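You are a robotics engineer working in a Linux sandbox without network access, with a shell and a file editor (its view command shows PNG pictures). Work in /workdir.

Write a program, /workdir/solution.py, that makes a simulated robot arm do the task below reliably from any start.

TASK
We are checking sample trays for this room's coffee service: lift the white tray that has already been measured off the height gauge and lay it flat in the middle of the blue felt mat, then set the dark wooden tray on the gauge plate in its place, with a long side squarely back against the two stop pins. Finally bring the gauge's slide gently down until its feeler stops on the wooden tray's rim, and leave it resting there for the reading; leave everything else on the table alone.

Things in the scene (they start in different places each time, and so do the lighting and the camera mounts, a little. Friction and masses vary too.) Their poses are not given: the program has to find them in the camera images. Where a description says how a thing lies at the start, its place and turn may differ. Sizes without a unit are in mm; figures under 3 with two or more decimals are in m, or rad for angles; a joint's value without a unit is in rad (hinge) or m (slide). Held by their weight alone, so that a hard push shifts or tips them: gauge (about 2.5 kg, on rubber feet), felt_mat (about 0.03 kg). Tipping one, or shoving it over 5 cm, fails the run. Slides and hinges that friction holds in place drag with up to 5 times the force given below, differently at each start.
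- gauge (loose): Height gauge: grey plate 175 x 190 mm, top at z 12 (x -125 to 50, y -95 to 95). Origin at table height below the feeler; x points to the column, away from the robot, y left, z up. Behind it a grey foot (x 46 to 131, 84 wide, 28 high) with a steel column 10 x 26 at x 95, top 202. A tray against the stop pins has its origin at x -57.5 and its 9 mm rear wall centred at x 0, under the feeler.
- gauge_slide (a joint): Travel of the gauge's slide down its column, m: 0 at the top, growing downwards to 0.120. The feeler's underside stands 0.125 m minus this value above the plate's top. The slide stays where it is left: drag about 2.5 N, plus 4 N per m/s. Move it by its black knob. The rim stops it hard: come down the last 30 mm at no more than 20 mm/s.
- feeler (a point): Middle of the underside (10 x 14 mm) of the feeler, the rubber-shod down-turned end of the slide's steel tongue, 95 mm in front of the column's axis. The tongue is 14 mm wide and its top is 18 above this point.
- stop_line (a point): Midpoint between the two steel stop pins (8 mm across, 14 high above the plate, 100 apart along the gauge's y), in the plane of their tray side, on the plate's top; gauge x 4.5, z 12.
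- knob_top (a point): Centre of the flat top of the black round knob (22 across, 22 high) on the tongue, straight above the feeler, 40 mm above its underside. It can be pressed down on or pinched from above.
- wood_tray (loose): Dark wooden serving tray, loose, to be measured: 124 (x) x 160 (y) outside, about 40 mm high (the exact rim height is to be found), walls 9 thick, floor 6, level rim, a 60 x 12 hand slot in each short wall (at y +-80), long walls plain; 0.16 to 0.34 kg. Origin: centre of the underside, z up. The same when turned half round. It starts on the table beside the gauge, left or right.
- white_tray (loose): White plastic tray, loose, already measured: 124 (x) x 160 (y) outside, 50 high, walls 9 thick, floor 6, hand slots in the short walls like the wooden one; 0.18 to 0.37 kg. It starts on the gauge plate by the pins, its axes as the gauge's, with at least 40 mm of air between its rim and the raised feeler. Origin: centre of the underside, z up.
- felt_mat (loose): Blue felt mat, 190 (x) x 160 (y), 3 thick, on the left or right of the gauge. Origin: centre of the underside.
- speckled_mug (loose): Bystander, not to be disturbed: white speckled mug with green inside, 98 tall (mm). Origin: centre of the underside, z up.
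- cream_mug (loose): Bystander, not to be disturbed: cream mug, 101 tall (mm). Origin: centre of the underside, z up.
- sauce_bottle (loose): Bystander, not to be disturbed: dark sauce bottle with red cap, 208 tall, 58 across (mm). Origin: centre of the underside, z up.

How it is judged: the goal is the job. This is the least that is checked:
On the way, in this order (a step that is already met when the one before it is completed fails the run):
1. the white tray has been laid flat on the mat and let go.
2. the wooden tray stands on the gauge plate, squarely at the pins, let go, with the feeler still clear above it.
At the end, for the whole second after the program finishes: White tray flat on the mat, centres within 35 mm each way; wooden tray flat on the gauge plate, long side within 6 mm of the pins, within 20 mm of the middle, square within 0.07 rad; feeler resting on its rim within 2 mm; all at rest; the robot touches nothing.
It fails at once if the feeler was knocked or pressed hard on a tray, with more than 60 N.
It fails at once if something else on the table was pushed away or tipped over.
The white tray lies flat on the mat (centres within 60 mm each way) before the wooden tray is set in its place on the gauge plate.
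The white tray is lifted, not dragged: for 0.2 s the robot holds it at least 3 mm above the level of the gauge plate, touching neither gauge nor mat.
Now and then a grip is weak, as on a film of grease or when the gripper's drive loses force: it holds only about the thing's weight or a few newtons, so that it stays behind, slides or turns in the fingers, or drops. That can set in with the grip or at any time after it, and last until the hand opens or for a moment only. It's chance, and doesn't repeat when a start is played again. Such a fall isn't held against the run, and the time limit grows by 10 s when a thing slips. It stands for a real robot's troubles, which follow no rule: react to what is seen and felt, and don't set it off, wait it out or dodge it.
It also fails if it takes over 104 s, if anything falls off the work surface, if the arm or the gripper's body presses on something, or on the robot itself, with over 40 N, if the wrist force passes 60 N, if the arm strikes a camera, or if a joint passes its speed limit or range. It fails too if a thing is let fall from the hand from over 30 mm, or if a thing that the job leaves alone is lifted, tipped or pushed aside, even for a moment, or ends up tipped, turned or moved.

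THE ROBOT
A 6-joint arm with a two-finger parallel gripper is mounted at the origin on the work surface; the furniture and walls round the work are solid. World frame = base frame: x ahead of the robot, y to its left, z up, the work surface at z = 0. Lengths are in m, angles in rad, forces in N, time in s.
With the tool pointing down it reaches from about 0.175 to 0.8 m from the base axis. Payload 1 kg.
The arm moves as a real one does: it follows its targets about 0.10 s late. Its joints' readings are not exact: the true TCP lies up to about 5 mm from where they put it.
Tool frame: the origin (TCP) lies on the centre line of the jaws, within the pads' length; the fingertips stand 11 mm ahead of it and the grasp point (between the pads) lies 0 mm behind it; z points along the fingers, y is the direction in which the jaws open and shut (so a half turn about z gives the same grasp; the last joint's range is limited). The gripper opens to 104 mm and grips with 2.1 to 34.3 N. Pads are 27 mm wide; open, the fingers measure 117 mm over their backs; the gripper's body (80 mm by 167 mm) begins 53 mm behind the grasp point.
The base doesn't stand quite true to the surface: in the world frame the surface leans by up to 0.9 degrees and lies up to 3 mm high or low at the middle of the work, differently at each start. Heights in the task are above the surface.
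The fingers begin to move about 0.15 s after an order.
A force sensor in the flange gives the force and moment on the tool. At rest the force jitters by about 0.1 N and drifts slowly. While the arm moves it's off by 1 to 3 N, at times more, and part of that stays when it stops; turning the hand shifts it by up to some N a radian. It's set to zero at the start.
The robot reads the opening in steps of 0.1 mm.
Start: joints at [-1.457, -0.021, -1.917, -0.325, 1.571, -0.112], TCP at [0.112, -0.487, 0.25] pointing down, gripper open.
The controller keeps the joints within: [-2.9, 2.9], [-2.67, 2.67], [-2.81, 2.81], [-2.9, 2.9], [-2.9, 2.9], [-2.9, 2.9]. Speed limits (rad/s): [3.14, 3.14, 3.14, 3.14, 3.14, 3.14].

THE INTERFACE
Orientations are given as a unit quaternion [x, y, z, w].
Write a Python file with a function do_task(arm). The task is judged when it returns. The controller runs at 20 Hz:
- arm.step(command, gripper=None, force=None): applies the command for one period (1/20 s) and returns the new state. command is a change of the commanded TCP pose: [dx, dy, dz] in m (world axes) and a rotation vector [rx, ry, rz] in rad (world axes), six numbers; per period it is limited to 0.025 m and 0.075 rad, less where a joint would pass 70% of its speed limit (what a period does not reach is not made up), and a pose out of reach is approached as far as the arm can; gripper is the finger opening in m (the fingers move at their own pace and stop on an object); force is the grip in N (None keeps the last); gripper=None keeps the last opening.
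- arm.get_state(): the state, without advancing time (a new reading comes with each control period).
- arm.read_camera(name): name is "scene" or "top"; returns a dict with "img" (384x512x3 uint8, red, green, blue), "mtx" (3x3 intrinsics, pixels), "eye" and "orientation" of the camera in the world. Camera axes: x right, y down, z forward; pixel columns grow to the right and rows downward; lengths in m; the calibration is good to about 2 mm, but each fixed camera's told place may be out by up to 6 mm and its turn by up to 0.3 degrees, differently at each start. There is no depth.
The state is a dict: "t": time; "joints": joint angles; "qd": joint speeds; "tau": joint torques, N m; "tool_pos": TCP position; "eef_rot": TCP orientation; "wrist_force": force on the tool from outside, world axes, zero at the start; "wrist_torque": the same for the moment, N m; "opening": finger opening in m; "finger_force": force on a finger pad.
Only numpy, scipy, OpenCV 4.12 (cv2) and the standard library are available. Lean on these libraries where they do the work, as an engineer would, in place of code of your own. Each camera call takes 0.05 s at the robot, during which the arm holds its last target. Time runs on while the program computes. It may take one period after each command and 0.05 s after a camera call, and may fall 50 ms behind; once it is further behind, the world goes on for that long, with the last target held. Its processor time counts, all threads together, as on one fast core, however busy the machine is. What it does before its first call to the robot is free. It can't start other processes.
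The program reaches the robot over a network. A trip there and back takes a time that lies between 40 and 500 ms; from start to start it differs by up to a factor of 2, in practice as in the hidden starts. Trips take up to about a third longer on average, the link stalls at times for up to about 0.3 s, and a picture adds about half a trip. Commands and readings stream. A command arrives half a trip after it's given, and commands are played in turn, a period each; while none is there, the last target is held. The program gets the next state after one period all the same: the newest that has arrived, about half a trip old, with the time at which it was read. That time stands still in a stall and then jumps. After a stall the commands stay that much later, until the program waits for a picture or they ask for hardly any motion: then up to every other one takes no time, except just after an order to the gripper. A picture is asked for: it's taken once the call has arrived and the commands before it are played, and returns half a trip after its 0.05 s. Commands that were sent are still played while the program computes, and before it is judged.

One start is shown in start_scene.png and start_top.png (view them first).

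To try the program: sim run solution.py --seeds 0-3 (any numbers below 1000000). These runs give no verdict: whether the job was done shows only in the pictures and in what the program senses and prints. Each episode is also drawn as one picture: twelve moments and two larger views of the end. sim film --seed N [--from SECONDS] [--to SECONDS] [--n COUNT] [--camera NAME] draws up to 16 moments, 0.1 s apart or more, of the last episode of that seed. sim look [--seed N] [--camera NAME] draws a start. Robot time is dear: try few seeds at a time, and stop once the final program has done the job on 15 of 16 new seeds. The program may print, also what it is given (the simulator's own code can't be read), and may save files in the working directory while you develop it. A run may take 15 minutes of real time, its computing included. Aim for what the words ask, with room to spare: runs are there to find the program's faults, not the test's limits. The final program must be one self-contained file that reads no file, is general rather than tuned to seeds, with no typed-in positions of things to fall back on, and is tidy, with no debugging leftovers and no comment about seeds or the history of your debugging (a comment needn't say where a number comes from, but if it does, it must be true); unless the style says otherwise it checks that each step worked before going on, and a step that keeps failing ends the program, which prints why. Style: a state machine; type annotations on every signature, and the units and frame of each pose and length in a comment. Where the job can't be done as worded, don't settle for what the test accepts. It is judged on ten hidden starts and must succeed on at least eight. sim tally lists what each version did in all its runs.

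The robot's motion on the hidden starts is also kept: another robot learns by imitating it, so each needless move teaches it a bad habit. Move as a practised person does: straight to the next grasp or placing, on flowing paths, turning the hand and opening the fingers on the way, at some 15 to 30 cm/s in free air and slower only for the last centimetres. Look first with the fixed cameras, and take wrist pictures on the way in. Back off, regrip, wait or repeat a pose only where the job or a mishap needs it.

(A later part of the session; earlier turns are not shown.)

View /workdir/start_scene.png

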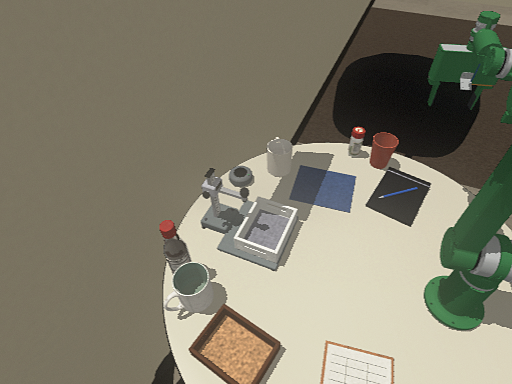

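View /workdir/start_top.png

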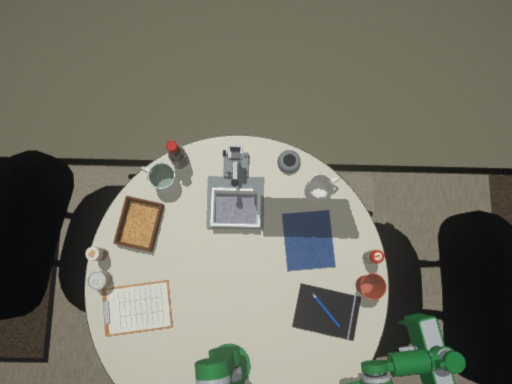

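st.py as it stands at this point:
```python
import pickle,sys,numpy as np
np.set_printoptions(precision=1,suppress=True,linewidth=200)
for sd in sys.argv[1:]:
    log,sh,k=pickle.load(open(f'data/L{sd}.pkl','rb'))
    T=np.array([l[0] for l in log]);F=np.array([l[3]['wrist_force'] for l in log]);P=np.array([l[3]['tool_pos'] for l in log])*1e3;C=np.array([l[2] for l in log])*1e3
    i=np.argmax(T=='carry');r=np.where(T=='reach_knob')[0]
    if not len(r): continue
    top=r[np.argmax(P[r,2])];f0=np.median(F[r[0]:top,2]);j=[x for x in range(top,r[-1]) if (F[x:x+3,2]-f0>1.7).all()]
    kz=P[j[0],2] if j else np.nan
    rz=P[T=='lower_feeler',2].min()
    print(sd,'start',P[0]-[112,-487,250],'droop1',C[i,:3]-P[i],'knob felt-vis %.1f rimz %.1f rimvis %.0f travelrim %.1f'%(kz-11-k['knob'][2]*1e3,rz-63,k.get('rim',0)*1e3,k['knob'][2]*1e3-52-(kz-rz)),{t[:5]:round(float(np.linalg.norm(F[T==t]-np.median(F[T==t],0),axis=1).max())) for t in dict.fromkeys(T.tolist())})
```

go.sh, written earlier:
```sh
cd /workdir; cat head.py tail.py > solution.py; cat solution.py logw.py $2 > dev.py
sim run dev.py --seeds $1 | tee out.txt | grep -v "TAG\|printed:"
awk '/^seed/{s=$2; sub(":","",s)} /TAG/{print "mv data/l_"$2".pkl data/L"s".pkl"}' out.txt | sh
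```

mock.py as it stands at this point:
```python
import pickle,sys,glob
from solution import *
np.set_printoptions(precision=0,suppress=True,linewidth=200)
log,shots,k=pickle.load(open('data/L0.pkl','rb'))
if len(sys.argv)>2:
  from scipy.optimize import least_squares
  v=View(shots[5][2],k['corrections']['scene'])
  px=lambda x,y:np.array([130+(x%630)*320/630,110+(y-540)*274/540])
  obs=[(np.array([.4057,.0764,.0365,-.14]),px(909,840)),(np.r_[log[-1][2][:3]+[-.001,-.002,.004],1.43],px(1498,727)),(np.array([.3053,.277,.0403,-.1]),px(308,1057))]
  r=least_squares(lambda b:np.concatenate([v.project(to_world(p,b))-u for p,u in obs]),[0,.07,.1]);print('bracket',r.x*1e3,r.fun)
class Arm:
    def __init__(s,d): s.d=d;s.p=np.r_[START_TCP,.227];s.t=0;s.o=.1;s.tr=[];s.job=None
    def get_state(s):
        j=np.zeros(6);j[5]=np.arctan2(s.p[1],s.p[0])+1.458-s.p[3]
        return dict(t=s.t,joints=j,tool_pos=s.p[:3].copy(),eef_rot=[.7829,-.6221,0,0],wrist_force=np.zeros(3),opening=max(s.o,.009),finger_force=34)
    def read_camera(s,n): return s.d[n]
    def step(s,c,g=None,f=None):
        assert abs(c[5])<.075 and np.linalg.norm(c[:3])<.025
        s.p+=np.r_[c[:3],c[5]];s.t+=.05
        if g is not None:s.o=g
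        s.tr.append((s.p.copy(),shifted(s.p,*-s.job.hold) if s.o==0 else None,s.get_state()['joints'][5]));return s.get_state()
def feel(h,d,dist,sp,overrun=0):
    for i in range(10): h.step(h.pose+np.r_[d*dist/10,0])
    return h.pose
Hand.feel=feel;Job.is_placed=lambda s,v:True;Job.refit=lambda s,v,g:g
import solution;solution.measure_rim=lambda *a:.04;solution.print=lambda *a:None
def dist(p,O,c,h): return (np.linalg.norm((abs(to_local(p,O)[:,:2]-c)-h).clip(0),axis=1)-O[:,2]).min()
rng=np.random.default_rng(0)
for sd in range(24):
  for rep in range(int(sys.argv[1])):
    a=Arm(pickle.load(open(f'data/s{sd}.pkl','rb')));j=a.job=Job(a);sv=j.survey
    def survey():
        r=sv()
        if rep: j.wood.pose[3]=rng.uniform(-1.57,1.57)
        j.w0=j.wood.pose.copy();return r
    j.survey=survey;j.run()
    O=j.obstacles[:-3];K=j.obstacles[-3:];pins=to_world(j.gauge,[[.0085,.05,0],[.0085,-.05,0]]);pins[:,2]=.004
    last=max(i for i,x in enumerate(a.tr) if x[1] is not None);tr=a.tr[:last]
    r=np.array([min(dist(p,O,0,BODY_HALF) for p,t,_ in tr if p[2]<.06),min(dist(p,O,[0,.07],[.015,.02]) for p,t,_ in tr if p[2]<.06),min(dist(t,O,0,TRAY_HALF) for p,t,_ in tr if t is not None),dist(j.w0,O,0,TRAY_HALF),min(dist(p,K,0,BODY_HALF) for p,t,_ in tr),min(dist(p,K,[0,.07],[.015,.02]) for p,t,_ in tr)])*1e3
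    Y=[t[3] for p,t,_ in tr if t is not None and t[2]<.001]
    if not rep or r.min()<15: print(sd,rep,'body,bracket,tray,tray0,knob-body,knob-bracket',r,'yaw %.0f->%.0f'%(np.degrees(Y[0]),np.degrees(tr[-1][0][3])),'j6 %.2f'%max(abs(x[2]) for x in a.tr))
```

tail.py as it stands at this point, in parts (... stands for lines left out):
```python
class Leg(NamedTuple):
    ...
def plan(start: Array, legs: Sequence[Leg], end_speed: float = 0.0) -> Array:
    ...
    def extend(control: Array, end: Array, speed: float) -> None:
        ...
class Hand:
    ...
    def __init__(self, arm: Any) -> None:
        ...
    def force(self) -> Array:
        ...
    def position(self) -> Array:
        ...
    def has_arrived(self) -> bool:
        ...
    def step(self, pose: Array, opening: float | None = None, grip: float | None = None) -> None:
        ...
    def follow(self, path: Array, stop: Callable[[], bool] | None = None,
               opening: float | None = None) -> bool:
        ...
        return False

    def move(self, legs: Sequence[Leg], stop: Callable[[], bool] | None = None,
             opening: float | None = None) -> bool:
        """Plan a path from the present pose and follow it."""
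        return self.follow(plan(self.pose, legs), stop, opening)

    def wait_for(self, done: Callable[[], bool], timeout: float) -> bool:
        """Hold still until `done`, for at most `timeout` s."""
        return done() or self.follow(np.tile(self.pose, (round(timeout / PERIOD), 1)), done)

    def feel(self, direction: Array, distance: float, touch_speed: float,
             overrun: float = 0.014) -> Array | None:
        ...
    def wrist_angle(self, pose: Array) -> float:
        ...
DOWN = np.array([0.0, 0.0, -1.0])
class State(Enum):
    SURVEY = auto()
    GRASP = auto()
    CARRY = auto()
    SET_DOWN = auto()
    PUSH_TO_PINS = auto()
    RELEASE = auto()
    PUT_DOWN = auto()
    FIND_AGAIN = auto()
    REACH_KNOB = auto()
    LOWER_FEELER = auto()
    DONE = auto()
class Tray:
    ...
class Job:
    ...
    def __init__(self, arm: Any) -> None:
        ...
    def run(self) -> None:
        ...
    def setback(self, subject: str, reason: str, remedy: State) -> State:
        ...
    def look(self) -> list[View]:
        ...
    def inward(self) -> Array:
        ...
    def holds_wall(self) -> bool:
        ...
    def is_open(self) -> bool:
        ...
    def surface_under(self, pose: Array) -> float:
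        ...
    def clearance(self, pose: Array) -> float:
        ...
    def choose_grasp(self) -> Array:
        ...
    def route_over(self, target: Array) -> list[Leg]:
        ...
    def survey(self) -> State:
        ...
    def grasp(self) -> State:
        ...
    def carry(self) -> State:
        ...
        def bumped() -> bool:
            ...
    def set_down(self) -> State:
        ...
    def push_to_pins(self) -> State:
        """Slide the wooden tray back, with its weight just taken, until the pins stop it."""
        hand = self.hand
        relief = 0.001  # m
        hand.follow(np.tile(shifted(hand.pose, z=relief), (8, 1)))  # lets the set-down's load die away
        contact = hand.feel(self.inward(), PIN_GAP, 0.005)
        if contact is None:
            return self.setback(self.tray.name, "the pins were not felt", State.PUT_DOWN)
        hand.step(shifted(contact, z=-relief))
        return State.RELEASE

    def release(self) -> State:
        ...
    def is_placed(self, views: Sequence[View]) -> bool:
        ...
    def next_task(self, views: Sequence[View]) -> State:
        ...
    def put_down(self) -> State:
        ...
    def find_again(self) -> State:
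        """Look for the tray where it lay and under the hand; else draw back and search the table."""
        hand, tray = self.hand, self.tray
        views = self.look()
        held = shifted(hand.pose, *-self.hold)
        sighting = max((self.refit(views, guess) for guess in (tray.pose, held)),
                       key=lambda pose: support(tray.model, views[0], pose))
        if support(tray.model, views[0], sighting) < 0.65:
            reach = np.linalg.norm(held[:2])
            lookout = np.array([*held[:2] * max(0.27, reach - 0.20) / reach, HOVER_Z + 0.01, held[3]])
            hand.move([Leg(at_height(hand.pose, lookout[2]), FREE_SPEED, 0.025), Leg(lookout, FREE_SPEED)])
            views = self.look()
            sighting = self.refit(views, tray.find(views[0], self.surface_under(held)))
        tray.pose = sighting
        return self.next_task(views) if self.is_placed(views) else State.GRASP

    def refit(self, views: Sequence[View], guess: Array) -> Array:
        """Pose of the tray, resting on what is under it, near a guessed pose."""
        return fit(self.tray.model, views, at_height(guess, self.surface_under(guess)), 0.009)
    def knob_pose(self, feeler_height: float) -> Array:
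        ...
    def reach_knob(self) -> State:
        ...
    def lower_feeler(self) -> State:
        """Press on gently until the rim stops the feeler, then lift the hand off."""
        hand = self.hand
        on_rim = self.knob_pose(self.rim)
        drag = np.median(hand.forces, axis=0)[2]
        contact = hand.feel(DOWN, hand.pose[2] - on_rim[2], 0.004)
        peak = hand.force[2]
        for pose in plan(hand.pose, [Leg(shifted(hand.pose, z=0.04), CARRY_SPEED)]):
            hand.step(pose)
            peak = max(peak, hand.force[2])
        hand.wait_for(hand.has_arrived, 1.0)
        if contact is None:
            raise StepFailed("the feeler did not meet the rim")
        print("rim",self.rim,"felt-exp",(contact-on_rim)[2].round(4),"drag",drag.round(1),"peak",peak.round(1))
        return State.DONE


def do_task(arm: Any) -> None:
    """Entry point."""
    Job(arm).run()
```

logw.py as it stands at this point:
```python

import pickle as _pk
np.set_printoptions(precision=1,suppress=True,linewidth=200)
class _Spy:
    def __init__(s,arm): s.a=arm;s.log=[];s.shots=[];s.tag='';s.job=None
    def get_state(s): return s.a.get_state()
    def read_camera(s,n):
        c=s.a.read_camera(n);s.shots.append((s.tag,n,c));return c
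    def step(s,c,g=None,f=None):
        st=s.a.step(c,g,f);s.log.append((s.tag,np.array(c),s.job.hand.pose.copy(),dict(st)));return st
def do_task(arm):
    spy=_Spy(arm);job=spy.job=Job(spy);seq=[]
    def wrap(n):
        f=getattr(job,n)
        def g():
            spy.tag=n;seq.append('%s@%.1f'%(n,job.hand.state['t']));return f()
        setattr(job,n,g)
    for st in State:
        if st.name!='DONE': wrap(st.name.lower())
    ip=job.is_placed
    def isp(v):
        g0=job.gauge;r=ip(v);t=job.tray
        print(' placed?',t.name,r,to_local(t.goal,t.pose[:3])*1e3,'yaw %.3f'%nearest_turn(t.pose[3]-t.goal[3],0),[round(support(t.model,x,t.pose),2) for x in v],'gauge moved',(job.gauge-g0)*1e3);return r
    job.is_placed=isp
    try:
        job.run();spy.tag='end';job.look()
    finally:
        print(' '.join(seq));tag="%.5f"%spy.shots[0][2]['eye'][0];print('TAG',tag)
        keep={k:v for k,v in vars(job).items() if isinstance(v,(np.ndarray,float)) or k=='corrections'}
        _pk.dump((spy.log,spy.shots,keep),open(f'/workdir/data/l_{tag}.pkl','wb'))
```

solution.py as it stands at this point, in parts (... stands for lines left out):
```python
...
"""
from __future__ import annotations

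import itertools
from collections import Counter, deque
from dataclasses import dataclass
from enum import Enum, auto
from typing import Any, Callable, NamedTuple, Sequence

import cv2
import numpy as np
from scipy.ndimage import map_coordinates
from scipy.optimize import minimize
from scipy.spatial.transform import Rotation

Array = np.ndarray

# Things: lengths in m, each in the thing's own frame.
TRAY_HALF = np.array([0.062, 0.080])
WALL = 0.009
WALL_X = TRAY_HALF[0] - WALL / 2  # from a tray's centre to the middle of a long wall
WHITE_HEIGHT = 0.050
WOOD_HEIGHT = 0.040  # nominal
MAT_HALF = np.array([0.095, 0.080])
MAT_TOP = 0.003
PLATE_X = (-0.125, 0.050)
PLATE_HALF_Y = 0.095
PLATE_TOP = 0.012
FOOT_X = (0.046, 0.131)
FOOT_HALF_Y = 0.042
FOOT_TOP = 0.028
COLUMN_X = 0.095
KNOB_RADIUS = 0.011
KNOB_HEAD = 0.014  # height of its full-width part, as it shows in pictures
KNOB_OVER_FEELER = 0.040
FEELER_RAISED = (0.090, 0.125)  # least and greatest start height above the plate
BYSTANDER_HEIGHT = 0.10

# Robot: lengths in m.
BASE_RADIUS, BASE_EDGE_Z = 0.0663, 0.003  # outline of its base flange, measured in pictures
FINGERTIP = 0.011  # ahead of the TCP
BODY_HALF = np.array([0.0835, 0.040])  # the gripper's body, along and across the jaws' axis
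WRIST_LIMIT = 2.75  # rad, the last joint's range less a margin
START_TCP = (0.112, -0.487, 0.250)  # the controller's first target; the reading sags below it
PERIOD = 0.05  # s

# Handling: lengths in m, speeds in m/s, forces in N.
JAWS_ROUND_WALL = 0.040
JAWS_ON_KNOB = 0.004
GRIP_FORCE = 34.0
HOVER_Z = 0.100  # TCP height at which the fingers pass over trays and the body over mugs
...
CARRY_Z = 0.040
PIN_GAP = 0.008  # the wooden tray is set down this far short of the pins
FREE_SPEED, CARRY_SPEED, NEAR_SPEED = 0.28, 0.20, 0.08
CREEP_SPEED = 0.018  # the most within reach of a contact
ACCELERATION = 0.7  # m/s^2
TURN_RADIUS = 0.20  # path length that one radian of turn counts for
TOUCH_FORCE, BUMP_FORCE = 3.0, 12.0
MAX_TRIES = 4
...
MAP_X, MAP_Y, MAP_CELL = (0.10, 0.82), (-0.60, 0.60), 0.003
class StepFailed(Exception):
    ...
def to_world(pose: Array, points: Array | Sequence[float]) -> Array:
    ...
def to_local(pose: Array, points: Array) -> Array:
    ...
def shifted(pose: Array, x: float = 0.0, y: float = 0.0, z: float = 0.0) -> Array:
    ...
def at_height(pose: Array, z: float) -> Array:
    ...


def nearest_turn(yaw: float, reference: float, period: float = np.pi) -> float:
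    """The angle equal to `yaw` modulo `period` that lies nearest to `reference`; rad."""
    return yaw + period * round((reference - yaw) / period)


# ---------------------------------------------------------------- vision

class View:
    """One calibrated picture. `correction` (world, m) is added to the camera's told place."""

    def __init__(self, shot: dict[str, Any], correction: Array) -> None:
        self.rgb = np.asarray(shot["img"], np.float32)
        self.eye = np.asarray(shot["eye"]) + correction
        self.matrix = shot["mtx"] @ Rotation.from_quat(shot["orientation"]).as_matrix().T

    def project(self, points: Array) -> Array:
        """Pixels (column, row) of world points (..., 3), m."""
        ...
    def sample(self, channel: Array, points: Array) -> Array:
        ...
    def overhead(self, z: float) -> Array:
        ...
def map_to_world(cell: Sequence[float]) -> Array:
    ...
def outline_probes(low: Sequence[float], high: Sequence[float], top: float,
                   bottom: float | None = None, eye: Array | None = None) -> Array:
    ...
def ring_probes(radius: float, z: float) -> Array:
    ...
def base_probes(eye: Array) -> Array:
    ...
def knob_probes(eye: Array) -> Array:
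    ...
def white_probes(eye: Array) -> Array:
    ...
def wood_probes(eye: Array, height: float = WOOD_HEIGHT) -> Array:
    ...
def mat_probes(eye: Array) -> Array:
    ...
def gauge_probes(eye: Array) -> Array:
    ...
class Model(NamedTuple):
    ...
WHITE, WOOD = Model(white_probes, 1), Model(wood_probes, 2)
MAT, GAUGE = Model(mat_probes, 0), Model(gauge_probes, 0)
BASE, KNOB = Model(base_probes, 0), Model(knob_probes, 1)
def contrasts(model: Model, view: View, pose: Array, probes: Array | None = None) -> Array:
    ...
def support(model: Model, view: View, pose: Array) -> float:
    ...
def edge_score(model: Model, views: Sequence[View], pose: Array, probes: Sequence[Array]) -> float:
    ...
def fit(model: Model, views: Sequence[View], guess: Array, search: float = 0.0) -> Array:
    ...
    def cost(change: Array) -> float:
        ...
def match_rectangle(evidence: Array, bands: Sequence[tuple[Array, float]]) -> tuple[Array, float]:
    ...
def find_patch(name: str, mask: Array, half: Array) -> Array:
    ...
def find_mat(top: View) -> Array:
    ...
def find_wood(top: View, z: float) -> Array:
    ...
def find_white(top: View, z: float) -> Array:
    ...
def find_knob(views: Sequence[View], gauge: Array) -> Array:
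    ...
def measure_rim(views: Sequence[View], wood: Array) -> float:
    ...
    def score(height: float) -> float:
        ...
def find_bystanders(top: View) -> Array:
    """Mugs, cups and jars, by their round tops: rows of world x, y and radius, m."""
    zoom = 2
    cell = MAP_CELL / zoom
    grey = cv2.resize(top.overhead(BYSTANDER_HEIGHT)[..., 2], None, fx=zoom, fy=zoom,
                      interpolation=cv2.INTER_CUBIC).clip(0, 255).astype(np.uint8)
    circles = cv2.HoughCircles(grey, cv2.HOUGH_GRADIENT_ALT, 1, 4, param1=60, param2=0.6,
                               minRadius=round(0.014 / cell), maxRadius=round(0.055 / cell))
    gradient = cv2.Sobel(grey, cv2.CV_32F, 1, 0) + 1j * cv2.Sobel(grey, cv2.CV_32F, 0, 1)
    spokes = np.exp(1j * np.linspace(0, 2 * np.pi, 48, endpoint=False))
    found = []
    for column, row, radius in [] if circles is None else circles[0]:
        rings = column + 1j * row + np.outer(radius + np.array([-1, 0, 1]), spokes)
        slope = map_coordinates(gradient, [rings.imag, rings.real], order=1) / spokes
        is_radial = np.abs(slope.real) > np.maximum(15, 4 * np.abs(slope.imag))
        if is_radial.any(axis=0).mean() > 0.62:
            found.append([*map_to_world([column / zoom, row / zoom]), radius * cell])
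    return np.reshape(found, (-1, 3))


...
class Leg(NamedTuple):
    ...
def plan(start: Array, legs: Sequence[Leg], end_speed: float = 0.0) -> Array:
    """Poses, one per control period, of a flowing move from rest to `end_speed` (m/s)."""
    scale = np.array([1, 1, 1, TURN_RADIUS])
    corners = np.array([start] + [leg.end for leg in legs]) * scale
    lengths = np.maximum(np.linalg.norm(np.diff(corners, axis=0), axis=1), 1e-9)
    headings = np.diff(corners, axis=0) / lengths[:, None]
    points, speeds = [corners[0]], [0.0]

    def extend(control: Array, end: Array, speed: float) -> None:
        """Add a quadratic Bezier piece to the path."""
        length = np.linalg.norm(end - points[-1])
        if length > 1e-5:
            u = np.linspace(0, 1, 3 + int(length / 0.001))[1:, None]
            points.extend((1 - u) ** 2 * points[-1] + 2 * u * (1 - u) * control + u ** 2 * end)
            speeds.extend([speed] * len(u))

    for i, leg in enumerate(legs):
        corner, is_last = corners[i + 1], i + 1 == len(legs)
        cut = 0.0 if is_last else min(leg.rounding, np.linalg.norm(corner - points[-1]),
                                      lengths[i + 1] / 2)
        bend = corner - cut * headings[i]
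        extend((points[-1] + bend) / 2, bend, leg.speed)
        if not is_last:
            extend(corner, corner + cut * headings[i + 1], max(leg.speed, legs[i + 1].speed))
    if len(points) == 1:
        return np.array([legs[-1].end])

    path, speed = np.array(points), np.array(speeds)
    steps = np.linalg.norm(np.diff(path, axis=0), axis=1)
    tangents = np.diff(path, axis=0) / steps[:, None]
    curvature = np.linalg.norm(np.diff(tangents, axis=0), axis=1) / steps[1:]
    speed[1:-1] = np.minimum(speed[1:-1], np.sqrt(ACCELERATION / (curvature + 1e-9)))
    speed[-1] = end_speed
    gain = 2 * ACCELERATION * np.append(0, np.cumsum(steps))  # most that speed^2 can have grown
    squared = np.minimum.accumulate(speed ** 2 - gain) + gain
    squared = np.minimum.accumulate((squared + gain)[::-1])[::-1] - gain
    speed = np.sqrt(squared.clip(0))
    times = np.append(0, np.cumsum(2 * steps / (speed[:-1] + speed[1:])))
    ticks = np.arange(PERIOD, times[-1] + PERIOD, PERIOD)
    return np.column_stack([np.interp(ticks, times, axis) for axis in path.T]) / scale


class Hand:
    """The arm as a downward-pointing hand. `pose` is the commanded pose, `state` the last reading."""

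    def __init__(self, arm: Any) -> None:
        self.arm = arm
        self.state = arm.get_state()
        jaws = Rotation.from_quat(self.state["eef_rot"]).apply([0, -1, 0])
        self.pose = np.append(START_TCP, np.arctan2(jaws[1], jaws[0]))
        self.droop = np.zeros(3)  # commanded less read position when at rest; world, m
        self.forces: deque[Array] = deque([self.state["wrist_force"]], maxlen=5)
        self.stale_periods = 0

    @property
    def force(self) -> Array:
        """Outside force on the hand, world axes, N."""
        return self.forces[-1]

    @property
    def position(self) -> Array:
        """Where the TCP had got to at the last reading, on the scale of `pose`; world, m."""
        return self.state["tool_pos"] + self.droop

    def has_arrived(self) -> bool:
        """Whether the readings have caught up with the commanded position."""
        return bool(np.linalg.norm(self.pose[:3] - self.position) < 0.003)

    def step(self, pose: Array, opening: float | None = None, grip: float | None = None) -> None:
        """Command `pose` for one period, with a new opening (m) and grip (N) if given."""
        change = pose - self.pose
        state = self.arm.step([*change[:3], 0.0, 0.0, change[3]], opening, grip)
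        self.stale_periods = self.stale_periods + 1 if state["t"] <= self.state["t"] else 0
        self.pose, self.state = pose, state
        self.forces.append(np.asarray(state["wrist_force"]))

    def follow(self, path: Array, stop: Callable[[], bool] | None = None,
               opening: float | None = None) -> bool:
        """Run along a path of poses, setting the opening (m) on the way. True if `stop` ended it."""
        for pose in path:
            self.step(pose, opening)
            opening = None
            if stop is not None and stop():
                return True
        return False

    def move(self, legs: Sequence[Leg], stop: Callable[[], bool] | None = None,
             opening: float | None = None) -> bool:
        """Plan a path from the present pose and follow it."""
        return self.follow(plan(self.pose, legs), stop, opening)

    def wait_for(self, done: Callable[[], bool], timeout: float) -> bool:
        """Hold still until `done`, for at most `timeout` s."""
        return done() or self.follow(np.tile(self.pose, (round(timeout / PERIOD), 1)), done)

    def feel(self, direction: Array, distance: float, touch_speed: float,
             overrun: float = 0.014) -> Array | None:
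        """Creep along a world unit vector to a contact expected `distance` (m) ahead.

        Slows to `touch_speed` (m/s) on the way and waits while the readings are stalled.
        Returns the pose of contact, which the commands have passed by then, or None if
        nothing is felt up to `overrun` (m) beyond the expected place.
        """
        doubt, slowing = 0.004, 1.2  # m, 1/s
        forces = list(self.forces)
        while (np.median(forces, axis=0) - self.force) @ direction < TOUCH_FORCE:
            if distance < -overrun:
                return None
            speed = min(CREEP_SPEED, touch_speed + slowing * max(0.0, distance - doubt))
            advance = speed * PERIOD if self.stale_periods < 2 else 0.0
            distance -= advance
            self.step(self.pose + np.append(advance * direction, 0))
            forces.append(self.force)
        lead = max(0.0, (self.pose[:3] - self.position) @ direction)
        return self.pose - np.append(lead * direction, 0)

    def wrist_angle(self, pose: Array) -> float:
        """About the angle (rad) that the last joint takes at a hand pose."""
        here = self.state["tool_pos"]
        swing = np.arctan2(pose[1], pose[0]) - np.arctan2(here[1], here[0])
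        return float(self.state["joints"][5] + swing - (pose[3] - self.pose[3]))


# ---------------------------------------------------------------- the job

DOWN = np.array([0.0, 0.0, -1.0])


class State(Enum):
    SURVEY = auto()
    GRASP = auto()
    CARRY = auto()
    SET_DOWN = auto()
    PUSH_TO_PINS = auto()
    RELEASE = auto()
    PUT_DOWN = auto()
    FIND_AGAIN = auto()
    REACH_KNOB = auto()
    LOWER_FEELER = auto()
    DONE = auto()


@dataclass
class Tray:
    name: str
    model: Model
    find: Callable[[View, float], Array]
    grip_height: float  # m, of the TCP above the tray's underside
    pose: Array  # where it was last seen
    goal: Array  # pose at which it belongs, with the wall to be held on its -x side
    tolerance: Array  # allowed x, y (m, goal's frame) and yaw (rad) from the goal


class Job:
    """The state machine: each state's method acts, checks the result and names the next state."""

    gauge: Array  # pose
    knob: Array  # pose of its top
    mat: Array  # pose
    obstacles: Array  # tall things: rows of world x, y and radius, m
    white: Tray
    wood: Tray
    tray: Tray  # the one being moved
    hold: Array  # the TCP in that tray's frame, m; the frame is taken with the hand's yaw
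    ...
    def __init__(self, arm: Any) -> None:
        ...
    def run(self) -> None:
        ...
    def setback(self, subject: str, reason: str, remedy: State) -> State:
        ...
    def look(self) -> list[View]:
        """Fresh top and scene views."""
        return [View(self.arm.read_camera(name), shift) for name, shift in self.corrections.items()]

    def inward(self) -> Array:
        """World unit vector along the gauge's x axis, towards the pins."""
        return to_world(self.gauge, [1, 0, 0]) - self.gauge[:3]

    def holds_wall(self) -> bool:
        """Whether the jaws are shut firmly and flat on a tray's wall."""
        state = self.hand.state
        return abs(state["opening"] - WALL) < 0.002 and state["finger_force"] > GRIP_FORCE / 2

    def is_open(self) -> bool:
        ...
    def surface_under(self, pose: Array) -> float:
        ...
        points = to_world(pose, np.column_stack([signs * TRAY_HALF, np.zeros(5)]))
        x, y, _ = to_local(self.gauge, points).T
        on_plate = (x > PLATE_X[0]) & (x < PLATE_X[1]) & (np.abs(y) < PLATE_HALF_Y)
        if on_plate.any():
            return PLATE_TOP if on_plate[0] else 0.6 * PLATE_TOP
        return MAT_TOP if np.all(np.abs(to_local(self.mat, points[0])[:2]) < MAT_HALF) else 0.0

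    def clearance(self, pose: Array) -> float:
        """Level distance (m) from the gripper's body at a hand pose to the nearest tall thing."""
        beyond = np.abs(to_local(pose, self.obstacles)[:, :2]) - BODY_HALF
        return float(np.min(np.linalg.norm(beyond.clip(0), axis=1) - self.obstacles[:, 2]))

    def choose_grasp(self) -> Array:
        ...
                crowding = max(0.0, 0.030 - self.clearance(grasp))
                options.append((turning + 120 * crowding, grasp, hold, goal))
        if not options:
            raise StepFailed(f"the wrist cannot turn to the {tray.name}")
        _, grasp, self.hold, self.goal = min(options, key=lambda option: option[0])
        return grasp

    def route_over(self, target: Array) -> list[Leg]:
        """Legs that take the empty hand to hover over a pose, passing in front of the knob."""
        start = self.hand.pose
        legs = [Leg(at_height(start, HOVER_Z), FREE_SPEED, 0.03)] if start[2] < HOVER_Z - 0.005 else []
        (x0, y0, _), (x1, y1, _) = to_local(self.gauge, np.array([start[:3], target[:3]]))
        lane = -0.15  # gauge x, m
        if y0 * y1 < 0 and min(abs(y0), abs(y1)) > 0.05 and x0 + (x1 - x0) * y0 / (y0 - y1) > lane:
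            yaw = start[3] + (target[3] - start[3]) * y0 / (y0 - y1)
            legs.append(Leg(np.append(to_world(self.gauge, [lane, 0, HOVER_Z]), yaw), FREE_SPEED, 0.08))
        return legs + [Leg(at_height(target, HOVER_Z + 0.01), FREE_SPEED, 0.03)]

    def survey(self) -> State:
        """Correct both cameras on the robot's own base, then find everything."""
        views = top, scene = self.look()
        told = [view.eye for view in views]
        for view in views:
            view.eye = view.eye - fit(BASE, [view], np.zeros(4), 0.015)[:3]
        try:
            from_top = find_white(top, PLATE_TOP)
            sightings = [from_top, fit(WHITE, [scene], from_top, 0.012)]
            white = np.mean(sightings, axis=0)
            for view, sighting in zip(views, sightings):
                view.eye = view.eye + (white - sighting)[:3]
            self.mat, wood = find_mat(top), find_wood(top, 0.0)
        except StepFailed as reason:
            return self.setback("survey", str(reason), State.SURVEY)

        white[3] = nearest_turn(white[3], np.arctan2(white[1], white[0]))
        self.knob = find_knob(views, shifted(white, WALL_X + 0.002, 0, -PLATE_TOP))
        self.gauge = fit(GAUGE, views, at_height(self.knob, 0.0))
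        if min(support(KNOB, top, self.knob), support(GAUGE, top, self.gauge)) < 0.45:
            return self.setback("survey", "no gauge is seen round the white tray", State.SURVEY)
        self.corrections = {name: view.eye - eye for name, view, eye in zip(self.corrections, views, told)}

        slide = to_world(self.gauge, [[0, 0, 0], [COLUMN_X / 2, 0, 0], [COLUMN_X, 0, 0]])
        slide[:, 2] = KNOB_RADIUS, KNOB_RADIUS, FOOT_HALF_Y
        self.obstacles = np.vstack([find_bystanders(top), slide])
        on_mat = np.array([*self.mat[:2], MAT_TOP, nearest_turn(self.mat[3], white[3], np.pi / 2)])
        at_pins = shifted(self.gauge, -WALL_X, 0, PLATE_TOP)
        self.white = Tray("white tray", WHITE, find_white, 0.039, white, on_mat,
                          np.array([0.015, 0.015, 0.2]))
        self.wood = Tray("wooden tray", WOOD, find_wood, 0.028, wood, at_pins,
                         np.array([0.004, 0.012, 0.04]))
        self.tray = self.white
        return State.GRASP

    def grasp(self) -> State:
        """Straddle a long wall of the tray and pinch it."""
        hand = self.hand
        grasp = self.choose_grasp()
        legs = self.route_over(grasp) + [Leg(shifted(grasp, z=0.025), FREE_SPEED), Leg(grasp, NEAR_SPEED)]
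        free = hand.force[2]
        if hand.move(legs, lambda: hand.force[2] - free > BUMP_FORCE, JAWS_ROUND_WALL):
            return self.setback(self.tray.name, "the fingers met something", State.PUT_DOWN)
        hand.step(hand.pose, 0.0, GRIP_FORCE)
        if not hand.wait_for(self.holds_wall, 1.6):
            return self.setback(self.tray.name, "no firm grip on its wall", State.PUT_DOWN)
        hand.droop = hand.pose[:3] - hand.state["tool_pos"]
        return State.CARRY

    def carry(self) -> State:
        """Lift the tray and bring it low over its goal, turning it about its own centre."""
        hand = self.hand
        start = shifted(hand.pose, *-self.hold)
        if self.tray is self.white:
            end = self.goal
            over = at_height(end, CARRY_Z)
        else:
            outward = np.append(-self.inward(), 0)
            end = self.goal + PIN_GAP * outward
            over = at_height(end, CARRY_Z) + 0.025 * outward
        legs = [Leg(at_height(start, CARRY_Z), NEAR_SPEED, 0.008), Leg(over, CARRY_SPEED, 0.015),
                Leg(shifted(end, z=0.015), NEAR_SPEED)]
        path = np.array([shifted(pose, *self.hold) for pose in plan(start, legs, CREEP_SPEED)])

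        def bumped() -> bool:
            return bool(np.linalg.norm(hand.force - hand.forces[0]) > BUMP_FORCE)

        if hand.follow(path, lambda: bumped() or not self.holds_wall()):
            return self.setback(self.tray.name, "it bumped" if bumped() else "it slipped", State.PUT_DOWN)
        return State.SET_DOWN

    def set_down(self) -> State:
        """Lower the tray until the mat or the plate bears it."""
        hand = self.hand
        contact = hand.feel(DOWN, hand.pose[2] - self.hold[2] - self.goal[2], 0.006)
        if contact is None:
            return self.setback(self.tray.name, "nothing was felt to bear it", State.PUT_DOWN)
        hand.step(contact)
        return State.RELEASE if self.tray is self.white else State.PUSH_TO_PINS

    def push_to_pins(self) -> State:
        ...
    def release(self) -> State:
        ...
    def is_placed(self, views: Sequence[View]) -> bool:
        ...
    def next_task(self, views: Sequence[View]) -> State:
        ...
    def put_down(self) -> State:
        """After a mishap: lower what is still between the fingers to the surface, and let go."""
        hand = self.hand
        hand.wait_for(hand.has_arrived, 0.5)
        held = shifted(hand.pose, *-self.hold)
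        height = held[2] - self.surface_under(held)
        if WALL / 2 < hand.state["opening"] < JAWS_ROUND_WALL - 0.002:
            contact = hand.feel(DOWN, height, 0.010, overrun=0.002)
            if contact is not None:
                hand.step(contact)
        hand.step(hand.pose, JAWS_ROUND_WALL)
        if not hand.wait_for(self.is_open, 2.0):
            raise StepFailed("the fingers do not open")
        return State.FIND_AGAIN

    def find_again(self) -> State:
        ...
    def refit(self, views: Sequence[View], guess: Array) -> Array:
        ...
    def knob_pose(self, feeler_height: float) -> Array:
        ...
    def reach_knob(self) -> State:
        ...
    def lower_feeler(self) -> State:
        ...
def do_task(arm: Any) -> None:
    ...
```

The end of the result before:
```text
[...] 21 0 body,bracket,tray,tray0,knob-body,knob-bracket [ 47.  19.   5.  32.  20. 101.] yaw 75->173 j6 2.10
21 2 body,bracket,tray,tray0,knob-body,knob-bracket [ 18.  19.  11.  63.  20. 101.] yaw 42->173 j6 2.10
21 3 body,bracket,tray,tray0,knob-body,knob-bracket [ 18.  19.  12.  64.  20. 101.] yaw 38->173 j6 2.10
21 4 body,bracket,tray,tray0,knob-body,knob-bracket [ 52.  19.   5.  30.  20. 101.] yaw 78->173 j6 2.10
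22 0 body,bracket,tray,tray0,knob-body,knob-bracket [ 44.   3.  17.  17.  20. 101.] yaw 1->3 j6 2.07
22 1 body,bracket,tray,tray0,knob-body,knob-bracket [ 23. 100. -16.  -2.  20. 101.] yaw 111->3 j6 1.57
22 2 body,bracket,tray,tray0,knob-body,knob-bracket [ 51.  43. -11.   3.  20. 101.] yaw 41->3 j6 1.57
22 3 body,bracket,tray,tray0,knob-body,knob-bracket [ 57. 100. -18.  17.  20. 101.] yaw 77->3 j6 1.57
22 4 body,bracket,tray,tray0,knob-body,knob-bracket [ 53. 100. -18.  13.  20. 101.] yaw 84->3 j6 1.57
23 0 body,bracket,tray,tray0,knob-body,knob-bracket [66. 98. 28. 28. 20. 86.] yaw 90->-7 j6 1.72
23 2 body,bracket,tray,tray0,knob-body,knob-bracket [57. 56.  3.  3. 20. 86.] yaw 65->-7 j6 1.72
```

```bash
cd /workdir; python - <<'E'
h=open('head.py').read()
h=h.replace('''    return np.reshape(found, (-1, 3))
''','''    rounds = np.reshape(found, (-1, 3))
    # A thing's foot shows as a second circle, nearer to the camera than its top: leave those out.
    as_feet = top.eye[:2] + (rounds[:, :2] - top.eye[:2]) * top.eye[2] / (top.eye[2] - BYSTANDER_HEIGHT)
    is_under = (cdist(as_feet, rounds[:, :2]) < 0.012) & (cdist(rounds[:, :2], rounds[:, :2]) > 0.012)
    is_under &= rounds[:, 2:] < rounds[:, 2] + 0.004
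    return rounds[~is_under.any(axis=1)]
''').replace("from scipy.spatial.transform","from scipy.spatial.distance import cdist\nfrom scipy.spatial.transform")
h=h.replace("WRIST_LIMIT =","BRACKET_HALF = np.array([0.020, 0.060])  # room for the bracket on its side, judged from pictures\nWRIST_LIMIT =")
h=h.replace('''

# ---------------------------------------------------------------- vision''','''

def gaps(path: Array, half: Array, circles: Array) -> Array:
    """Least level distance (m) to each circle (world x, y, radius) of a rectangle along a path.

    The rectangle has the half size `half` (m) and is centred on the path's poses.
    """
    offsets = circles[:, :2] @ [1, 1j] - (path[:, :2] @ [1, 1j])[:, None]
    local = offsets * np.exp(-1j * path[:, 3:])
    beyond = np.abs(np.dstack([local.real, local.imag])) - half
    return np.linalg.norm(beyond.clip(0), axis=2).min(axis=0) - circles[:, 2]


# ---------------------------------------------------------------- vision''')
open('head.py','w').write(h)
s=open('tail.py').read()
def sub(a,b,new):
    global s
    i=s.index(a);j=s.index(b,i);s=s[:i]+new+s[j:]
sub('    def clearance(','    def route_over','''    def carry_routes(self, start: Array, goal: Array) -> Iterator[list[Leg]]:
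        """Ways for a tray from its pose to just over its goal: straight, or bowed towards the robot."""
        outward = np.append(-self.inward(), 0)
        gap, run_in = (PIN_GAP, 0.025) if self.tray is self.wood else (0.0, 0.0)  # m
        lift = Leg(at_height(start, CARRY_Z), NEAR_SPEED, 0.008)
        over = Leg(at_height(goal, CARRY_Z) + (gap + run_in) * outward, CARRY_SPEED, 0.015)
        lower = Leg(shifted(goal, z=0.015) + gap * outward, NEAR_SPEED)
        yield [lift, over, lower]
        for bow, turned in itertools.product((0.0, 0.025, 0.05, 0.08), (0.4, 0.1)):  # m, share
            via = lift.end + (over.end - lift.end) * [0.4, 0.4, 0, turned] + bow * outward
            yield [lift, Leg(via, CARRY_SPEED, 0.10), over, lower]

    def crowding(self, tray_path: Array, hand_path: Array) -> float:
        """Penalty, as a time (s), for bringing the tray or the gripper close to anything tall."""
        body = np.minimum(gaps(hand_path, BODY_HALF, self.bystanders),
                          gaps(hand_path, BRACKET_HALF, self.bystanders))
        slide = to_world(self.gauge, [[0, 0, 0], [COLUMN_X, 0, 0]])
        slide[:, 2] = KNOB_RADIUS, FOOT_HALF_Y  # radii
        room = np.concatenate([body, gaps(hand_path, BODY_HALF, slide),
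                               gaps(tray_path, TRAY_HALF, np.vstack([self.bystanders, slide[1]]))])
        return float(np.sum(0.2 * ((0.035 - room).clip(0) / 0.01) ** 3))

    def choose_transfer(self) -> Transfer:
        """The wall to hold and the route that are quickest while keeping clear of tall things."""
        tray, hand = self.tray, self.hand
        options = []
        for half_turns, side in itertools.product((-1, 0, 1), (-1, 1)):
            yaw = nearest_turn(tray.pose[3], hand.pose[3]) + half_turns * np.pi
            start = np.append(tray.pose[:3], yaw)
            goal = np.append(tray.goal[:3], nearest_turn(tray.goal[3] + (side > 0) * np.pi, yaw, 2 * np.pi))
            hold = np.array([side * WALL_X, 0, tray.grip_height])
            if max(abs(hand.wrist_angle(shifted(pose, *hold))) for pose in (start, goal)) > WRIST_LIMIT:
                continue
            turn_time = abs(yaw - hand.pose[3]) * TURN_RADIUS / FREE_SPEED
            for legs in self.carry_routes(start, goal):
                tray_path = plan(start, legs, CREEP_SPEED)
                hand_path = np.array([shifted(pose, *hold) for pose in tray_path])
                cost = turn_time + PERIOD * len(hand_path) + self.crowding(tray_path, hand_path)
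                options.append((cost, Transfer(shifted(start, *hold), hold, hand_path)))
        if not options:
            raise StepFailed(f"the wrist cannot turn to the {tray.name}")
        return min(options, key=lambda option: option[0])[1]

''')
sub('        slide = to_world(self.gauge, [[0, 0, 0], [COLUMN_X / 2','        on_mat =','        self.bystanders = find_bystanders(top)\n')
s=s.replace("    obstacles: Array  # tall things: rows","    bystanders: Array  # rows")
sub("    hold: Array  # the TCP in that","\n    def __init__","    transfer: Transfer  # how it is being moved\n")
s=s.replace('''class Job:''','''class Transfer(NamedTuple):
    """How a tray is taken and carried."""
    grasp: Array  # hand pose
    hold: Array  # from the tray's origin to the TCP, in the axes of the hand's pose, m
    path: Array  # hand poses, one per period, from the grasp to just over the goal


class Job:''')
s=s.replace("        grasp = self.choose_grasp()\n","        self.transfer = self.choose_transfer()\n        grasp = self.transfer.grasp\n")
s=s.replace('''        legs = self.route_over(grasp) + [Leg(shifted(grasp, z=0.025), FREE_SPEED), Leg(grasp, NEAR_SPEED)]
''','''        legs = [Leg(grasp, NEAR_SPEED)]
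        straddles = np.linalg.norm((grasp - hand.pose)[:2]) < 0.008 and abs(grasp[3] - hand.pose[3]) < 0.1
        if not straddles:
            legs = self.route_over(grasp) + [Leg(shifted(grasp, z=0.025), FREE_SPEED)] + legs
''')
sub("        start = shifted(hand.pose, *-self.hold)\n        if self.tray is self.white","\n        def bumped","")
s=s.replace("hand.follow(path, lambda: bumped","hand.follow(self.transfer.path, lambda: bumped")
s=s.replace("hand.pose[2] - self.hold[2] - self.goal[2]","self.held_pose()[2] - self.tray.goal[2]")
s=s.replace("shifted(hand.pose, *-self.hold)","self.held_pose()")
s=s.replace('''    def holds_wall(''','''    def held_pose(self) -> Array:
        """Pose of the tray if it sits in the hand as it was grasped."""
        return shifted(self.hand.pose, *-self.transfer.hold)

    def holds_wall(''')
open('tail.py','w').write(s)
E
sed -i 's/Callable, NamedTuple/Callable, Iterator, NamedTuple/' head.py; cat head.py tail.py > solution.py
sed -i 's/s.job.hold/s.job.transfer.hold/; s/O=j.obstacles\[:-3\];K=j.obstacles\[-3:\]/O=j.bystanders;K=np.array([[*j.gauge[:2],.011]])/; s/\[0,.07\]/[0,.04]/g; s/r.min()<15/(r.min()<12 and r[3]>20)/' mock.py; time python mock.py 8
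```

```text
0 0 body,bracket,tray,tray0,knob-body,knob-bracket [59. 49. 12. 35. 20. 91.] yaw -30->-8 j6 2.27
0 1 body,bracket,tray,tray0,knob-body,knob-bracket [59. 49. 12. 42. 20. 91.] yaw 25->-8 j6 2.27
0 2 body,bracket,tray,tray0,knob-body,knob-bracket [59. 49. 12. 22. 20. 91.] yaw -41->-8 j6 2.27
0 3 body,bracket,tray,tray0,knob-body,knob-bracket [59. 49. 12. 38. 20. 91.] yaw -83->-8 j6 2.50
0 4 body,bracket,tray,tray0,knob-body,knob-bracket [59. 49. 12. 39. 20. 91.] yaw -87->-8 j6 2.58
0 6 body,bracket,tray,tray0,knob-body,knob-bracket [50. 49. 12. 33. 20. 91.] yaw 74->-8 j6 2.27
0 7 body,bracket,tray,tray0,knob-body,knob-bracket [59. 49. 12. 48. 20. 91.] yaw 19->-8 j6 2.27
1 0 body,bracket,tray,tray0,knob-body,knob-bracket [70. 87. 30. 30. 20. 91.] yaw 48->8 j6 1.24
2 0 body,bracket,tray,tray0,knob-body,knob-bracket [53. 63. 50. 56. 20. 91.] yaw 75->173 j6 2.12
3 0 body,bracket,tray,tray0,knob-body,knob-bracket [70. 76. 25. 29. 20. 91.] yaw -50->1 j6 1.99
4 0 body,bracket,tray,tray0,knob-body,knob-bracket [69. 96. 29. 43. 20. 91.] yaw 36->-7 j6 1.62
5 0 body,bracket,tray,tray0,knob-body,knob-bracket [79. 59. 30. 41. 20. 91.] yaw -82->-4 j6 2.41
6 0 body,bracket,tray,tray0,knob-body,knob-bracket [78. 64. 33. 43. 20. 91.] yaw -56->-2 j6 2.08
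6 1 body,bracket,tray,tray0,knob-body,knob-bracket [ 3. 64. 38. 48. 20. 91.] yaw 17->-2 j6 2.08
6 6 body,bracket,tray,tray0,knob-body,knob-bracket [ 5. 64. 38. 53. 20. 91.] yaw 22->178 j6 2.08
7 0 body,bracket,tray,tray0,knob-body,knob-bracket [ 73. 146.  34.  34.  20.  91.] yaw 75->-5 j6 1.40
8 0 body,bracket,tray,tray0,knob-body,knob-bracket [ 81. 117.  45.  45.  20.  91.] yaw 88->185 j6 2.00
9 0 body,bracket,tray,tray0,knob-body,knob-bracket [ 85. 117.  32.  33.  20.  90.] yaw -40->5 j6 1.91
9 3 body,bracket,tray,tray0,knob-body,knob-bracket [-12.  71.  54.  60.  20.  91.] yaw 31->185 j6 1.96
10 0 body,bracket,tray,tray0,knob-body,knob-bracket [76. 94. 36. 37. 20. 91.] yaw 25->-6 j6 1.74
11 0 body,bracket,tray,tray0,knob-body,knob-bracket [71. 66. 31. 31. 20. 91.] yaw 54->-8 j6 1.64
11 3 body,bracket,tray,tray0,knob-body,knob-bracket [ 9. 21. 31. 30. 20. 91.] yaw -7->-8 j6 2.25
12 0 body,bracket,tray,tray0,knob-body,knob-bracket [49. 93. 29. 30. 20. 91.] yaw 113->-6 j6 1.65
13 0 body,bracket,tray,tray0,knob-body,knob-bracket [ 66. 133.  34.  49.  20.  91.] yaw 65->-4 j6 1.58
14 0 body,bracket,tray,tray0,knob-body,knob-bracket [29. 72. 31. 42. 20. 91.] yaw 19->-8 j6 2.17
14 2 body,bracket,tray,tray0,knob-body,knob-bracket [-3. 66. 23. 35. 20. 91.] yaw 58->-8 j6 2.17
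14 5 body,bracket,tray,tray0,knob-body,knob-bracket [-3. 67. 27. 39. 20. 91.] yaw 54->-8 j6 2.17
15 0 body,bracket,tray,tray0,knob-body,knob-bracket [80. 68. 35. 50. 20. 91.] yaw -6->-8 j6 2.24
16 0 body,bracket,tray,tray0,knob-body,knob-bracket [ 81. 107.  41.  41.  20.  91.] yaw 14->-3 j6 1.83
17 0 body,bracket,tray,tray0,knob-body,knob-bracket [ 51. 125.  15.  15.  20.  91.] yaw -17->-2 j6 2.36
18 0 body,bracket,tray,tray0,knob-body,knob-bracket [ 47. 127.  46.  56.  20.  91.] yaw 114->-7 j6 1.56
18 4 body,bracket,tray,tray0,knob-body,knob-bracket [12. 96. 40. 40. 20. 91.] yaw 142->-7 j6 1.56
19 0 body,bracket,tray,tray0,knob-body,knob-bracket [ 42. 120.  32.  32.  20.  91.] yaw 112->-7 j6 1.70
19 2 body,bracket,tray,tray0,knob-body,knob-bracket [ 7. 87. 36. 36. 20. 91.] yaw 142->-7 j6 1.70
19 7 body,bracket,tray,tray0,knob-body,knob-bracket [ 9. 78. 26. 26. 20. 91.] yaw 156->-7 j6 1.70
20 0 body,bracket,tray,tray0,knob-body,knob-bracket [76. 91. 28. 34. 20. 91.] yaw -52->0 j6 2.09
20 1 body,bracket,tray,tray0,knob-body,knob-bracket [10. 99. 48. 56. 20. 91.] yaw 9->0 j6 2.09
20 2 body,bracket,tray,tray0,knob-body,knob-bracket [12. 92. 45. 59. 20. 91.] yaw 17->0 j6 2.09
21 0 body,bracket,tray,tray0,knob-body,knob-bracket [47. 49. 29. 48. 20. 91.] yaw 75->173 j6 2.10
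22 0 body,bracket,tray,tray0,knob-body,knob-bracket [44. 28. 17. 17. 20. 91.] yaw 1->3 j6 2.07
22 1 body,bracket,tray,tray0,knob-body,knob-bracket [-11.  68.  29.  32.  20.  91.] yaw 139->3 j6 1.57
22 7 body,bracket,tray,tray0,knob-body,knob-bracket [ 2. 31. 35. 42. 20. 91.] yaw -22->3 j6 2.50
23 0 body,bracket,tray,tray0,knob-body,knob-bracket [ 66. 112.  28.  28.  20.  91.] yaw 90->-7 j6 1.72

real	0m50.466s
user	1m3.400s
sys	0m0.721s
```

```bash
cd /workdir; python - <<'E'
s=open('tail.py').read()
def sub(a,b,new):
    global s
    i=s.index(a);j=s.index(b,i);s=s[:i]+new+s[j:]
s=s.replace('''        tray.pose = sighting
''','''        tray.pose = sighting
        if tray is self.white:  # a sliding tray can shove the light mat
            mat = fit(MAT, views[:1], self.mat, 0.045)
            if support(MAT, views[0], mat) > max(0.45, support(MAT, views[0], self.mat) + 0.15):
                self.mat, tray.goal[:2] = mat, mat[:2]
''')
sub('        contact = hand.feel(DOWN, hand.pose[2] - on_rim','def do_task','''        contact = hand.feel(DOWN, hand.pose[2] - on_rim[2], 0.004)
        if contact is None:
            hand.move([Leg(shifted(hand.pose, z=0.04), CARRY_SPEED)])
            raise StepFailed("the feeler did not meet the rim")
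        # The readings lag: those that come in while lifting off show whether the stop was solid.
        peak = hand.force[2]
        for pose in plan(hand.pose, [Leg(shifted(contact, z=0.04), CARRY_SPEED)]):
            hand.step(pose)
            peak = max(peak, hand.force[2])
        hand.wait_for(hand.has_arrived, 1.0)
        if peak - drag < TOUCH_FORCE + 2 or contact[2] - on_rim[2] > 0.014:
            remedy = self.setback("feeler", "no solid stop at the rim's height", State.LOWER_FEELER)
            legs = [Leg(shifted(contact, z=0.008), NEAR_SPEED), Leg(shifted(contact, z=-0.002), 0.006)]
            hand.move(legs)
            hand.hold(0.6)
            return remedy
        return State.DONE


''')
s=s.replace('''    def wait_for(''','''    def hold(self, duration: float) -> None:
        """Hold still for `duration` s."""
        self.wait_for(lambda: False, duration)

    def wait_for(''')
s=s.replace('''        hand.follow(np.tile(shifted(hand.pose, z=relief), (8, 1)))  # lets the set-down's load die away
''','''        hand.step(shifted(hand.pose, z=relief))
        hand.hold(0.35)  # until the set-down's load has left the readings
''')
open('tail.py','w').write(s)
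w=open('logw.py').read()
w=w.replace("spy.tag='end';job.look()","""spy.tag='end';v=job.look()
        g=fit(GAUGE,v,job.gauge,.003);o=fit(WOOD,v,job.wood.goal,.012);w=fit(WHITE,v,job.white.goal,.021)
        pr=[knob_probes(to_local(g,v[1].eye))];kz=max(np.arange(.08,.13,.001),key=lambda z:edge_score(KNOB,v[1:],at_height(g,z),pr))
        print(' END white',to_local(job.white.goal,w[:3])[:2]*1e3,round(support(WHITE,v[0],w),2),'wood',(to_local(g,o[:3])[:2]+[WALL_X,0])*1e3,'%.3f'%nearest_turn(o[3]-g[3],0),'gauge-knob0',(g-job.knob)[:2]*1e3,'knobz %.0f'%(kz*1e3))""")
w=w.replace("        print(' placed?'","        if not r: print(' placed?'").replace(";return r\n","\n        return r\n")
open('logw.py','w').write(w)
E
sh go.sh 5-6;  for s in 12 14 17 19 22; do sh go.sh $s | grep -v "^1 run"; done; python st.py 5 6 12 14 17 19 22; sim tally
```

```text
seed 5: ran (32.64 s, 0.22 s of it while the program computed)
  peaks (forces smoothed over 0.04 s; joint_speed as a share of its limit): {'wrist_N': 20.12, 'joint_speed': 0.41}
     END white [-2.  -1.6] 0.85 wood [0.5 3.6] -0.006 gauge-knob0 [0.7 1.4] knobz 91
    survey@0.0 grasp@0.0 carry@4.7 set_down@7.3 release@8.8 grasp@9.8 carry@13.8 set_down@16.7 push_to_pins@18.4 release@21.1 reach_knob@22.1 lower_feeler@26.9
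seed 6: ran (32.46 s, 0.21 s of it while the program computed)
  peaks (forces smoothed over 0.04 s; joint_speed as a share of its limit): {'wrist_N': 28.38, 'joint_speed': 0.41}
     END white [ 0.1 -0.6] 0.86 wood [ 1.4 -1.1] 0.004 gauge-knob0 [-2.6 -0.2] knobz 93
    survey@0.0 grasp@0.0 carry@4.6 set_down@7.0 release@9.0 grasp@9.9 carry@14.2 set_down@17.1 push_to_pins@19.2 release@21.7 reach_knob@22.6 lower_feeler@27.8
seed 5 drawn, picture: /workdir/pics/film_31_5.png
seed 6 drawn, picture: /workdir/pics/film_31_6.png
2 run
seed 12: ran (36.4 s, 0.23 s of it while the program computed)
  peaks (forces smoothed over 0.04 s; joint_speed as a share of its limit): {'wrist_N': 19.07, 'joint_speed': 0.42}
    14.9 s, wooden tray: it slipped; trying again.
     placed? wooden tray False [-174.8  229.   -12. ] yaw -1.066 [0.86, 1.0] gauge moved [-0.2 -0.   0.  -0.7]
     END white [0.2 0.3] 0.93 wood [ 0.9 -2.7] -0.003 gauge-knob0 [0.8 0.4] knobz 91
    survey@0.0 grasp@0.0 carry@4.8 set_down@7.2 release@9.2 grasp@10.1 carry@14.2 put_down@14.9 find_again@15.8 grasp@15.8 carry@18.5 set_down@22.0 push_to_pins@23.6 release@26.3 reach_knob@27.1 lower_feeler@31.4
seed 12 drawn, picture: /workdir/pics/film_32_12.png
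seed 14: ran (34.02 s, 0.22 s of it while the program computed)
  peaks (forces smoothed over 0.04 s; joint_speed as a share of its limit): {'wrist_N': 28.2, 'joint_speed': 0.43}
     END white [-3.8  0.3] 0.97 wood [ 0.2 -0.2] 0.004 gauge-knob0 [ 1.1 -1.5] knobz 91
    survey@0.0 grasp@0.0 carry@4.9 set_down@6.9 release@9.3 grasp@10.3 carry@14.6 set_down@17.6 push_to_pins@20.1 release@23.1 reach_knob@24.2 lower_feeler@28.7
seed 14 drawn, picture: /workdir/pics/film_33_14.png
seed 17: ran (36.87 s, 0.23 s of it while the program computed)
  peaks (forces smoothed over 0.04 s; joint_speed as a share of its limit): {'wrist_N': 27.61, 'joint_speed': 0.41}
    4.8 s, white tray: it bumped; trying again.
     placed? white tray False [ 17.6 224.2   9. ] yaw 0.084 [0.86, 0.6] gauge moved [0. 0. 0. 0.]
     END white [0.9 1.3] 0.9 wood [1.5 0.7] 0.001 gauge-knob0 [-0.2  2.1] knobz 93
    survey@0.0 grasp@0.0 carry@4.5 put_down@4.8 find_again@7.1 grasp@7.1 carry@8.8 set_down@10.7 release@13.6 grasp@14.5 carry@18.4 set_down@20.9 push_to_pins@23.5 release@25.9 reach_knob@27.0 lower_feeler@31.7
seed 17 drawn, picture: /workdir/pics/film_34_17.png
seed 19: ran (33.72 s, 0.23 s of it while the program computed)
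  peaks (forces smoothed over 0.04 s; joint_speed as a share of its limit): {'wrist_N': 22.48, 'joint_speed': 0.42}
     END white [1.  1.1] 0.97 wood [0.4 2.3] -0.004 gauge-knob0 [1.1 1.7] knobz 93
    survey@0.0 grasp@0.0 carry@4.7 set_down@7.2 release@9.7 grasp@10.6 carry@15.0 set_down@18.6 push_to_pins@20.8 release@23.7 reach_knob@24.6 lower_feeler@29.5
seed 19 drawn, picture: /workdir/pics/film_35_19.png
seed 22: ran (34.16 s, 0.25 s of it while the program computed)
  peaks (forces smoothed over 0.04 s; joint_speed as a share of its limit): {'wrist_N': 21.87, 'joint_speed': 0.42}
     END white [0.8 0.3] 0.86 wood [1.5 0.4] 0.003 gauge-knob0 [-0.8 -2.3] knobz 89
    survey@0.0 grasp@0.0 carry@5.0 set_down@7.5 release@9.3 grasp@10.4 carry@14.2 set_down@16.3 push_to_pins@18.2 release@21.3 reach_knob@22.2 lower_feeler@27.3
seed 22 drawn, picture: /workdir/pics/film_36_22.png
5 start [ 1.   2.  -3.8] droop1 [-0.   0.1  0.3] knob felt-vis -0.3 rimz 40.0 rimvis 37 travelrim 40.2 {'grasp': 4, 'carry': 6, 'set_d': 6, 'relea': 5, 'push_': 11, 'reach': 8, 'lower': 14}
6 start [-1.7  1.5 -3.2] droop1 [0.4 0.  0.5] knob felt-vis 2.4 rimz 42.9 rimvis 36 travelrim 40.6 {'grasp': 6, 'carry': 8, 'set_d': 7, 'relea': 6, 'push_': 15, 'reach': 14, 'lower': 15}
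12 start [ 1.   2.  -3.8] droop1 [-0.4  0.6  0. ] knob felt-vis 3.7 rimz 42.3 rimvis 36 travelrim 38.6 {'grasp': 3, 'carry': 4, 'set_d': 4, 'relea': 8, 'put_d': 2, 'push_': 6, 'reach': 7, 'lower': 12}
14 start [ 1.   2.1 -3.2] droop1 [-0.2  0.5 -0. ] knob felt-vis -0.2 rimz 39.7 rimvis 32 travelrim 39.9 {'grasp': 2, 'carry': 5, 'set_d': 5, 'relea': 5, 'push_': 12, 'reach': 3, 'lower': 27}
17 start [ 1.   2.  -3.9] droop1 [-0.1  0.1  0.2] knob felt-vis 2.2 rimz 41.8 rimvis 35 travelrim 39.6 {'grasp': 11, 'carry': 4, 'put_d': 12, 'set_d': 7, 'relea': 6, 'push_': 11, 'reach': 6, 'lower': 25}
19 start [ 1.2  0.9 -1.3] droop1 [-0.6  0.1 -0.3] knob felt-vis 2.5 rimz 41.5 rimvis 32 travelrim 39.0 {'grasp': 5, 'carry': 5, 'set_d': 4, 'relea': 5, 'push_': 10, 'reach': 3, 'lower': 22}
22 start [-1.4  0.4 -1.3] droop1 [-0.5  0.5 -0.2] knob felt-vis -0.1 rimz 38.9 rimvis 41 travelrim 39.1 {'grasp': 3, 'carry': 8, 'set_d': 6, 'relea': 6, 'push_': 12, 'reach': 8, 'lower': 12}
version 1, cap.py: 24 runs, on seeds 0-23; peak wrist force 0 N, highest fall 0 mm, largest shift of a thing to be left alone 0 mm
version 2, dev.py: 1 runs, on seeds 0; peak wrist force 26 N, highest fall 0 mm, largest shift of a thing to be left alone 0 mm
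version 3, dev.py: 4 runs, on seeds 1-4; peak wrist force 28 N, highest fall 0 mm, largest shift of a thing to be left alone 0 mm
version 4, dev.py: 7 runs, on seeds 5-6,12,14,17,19,22; peak wrist force 28 N, highest fall 0 mm, largest shift of a thing to be left alone 0 mm
The program as it stands hasn't run.
```

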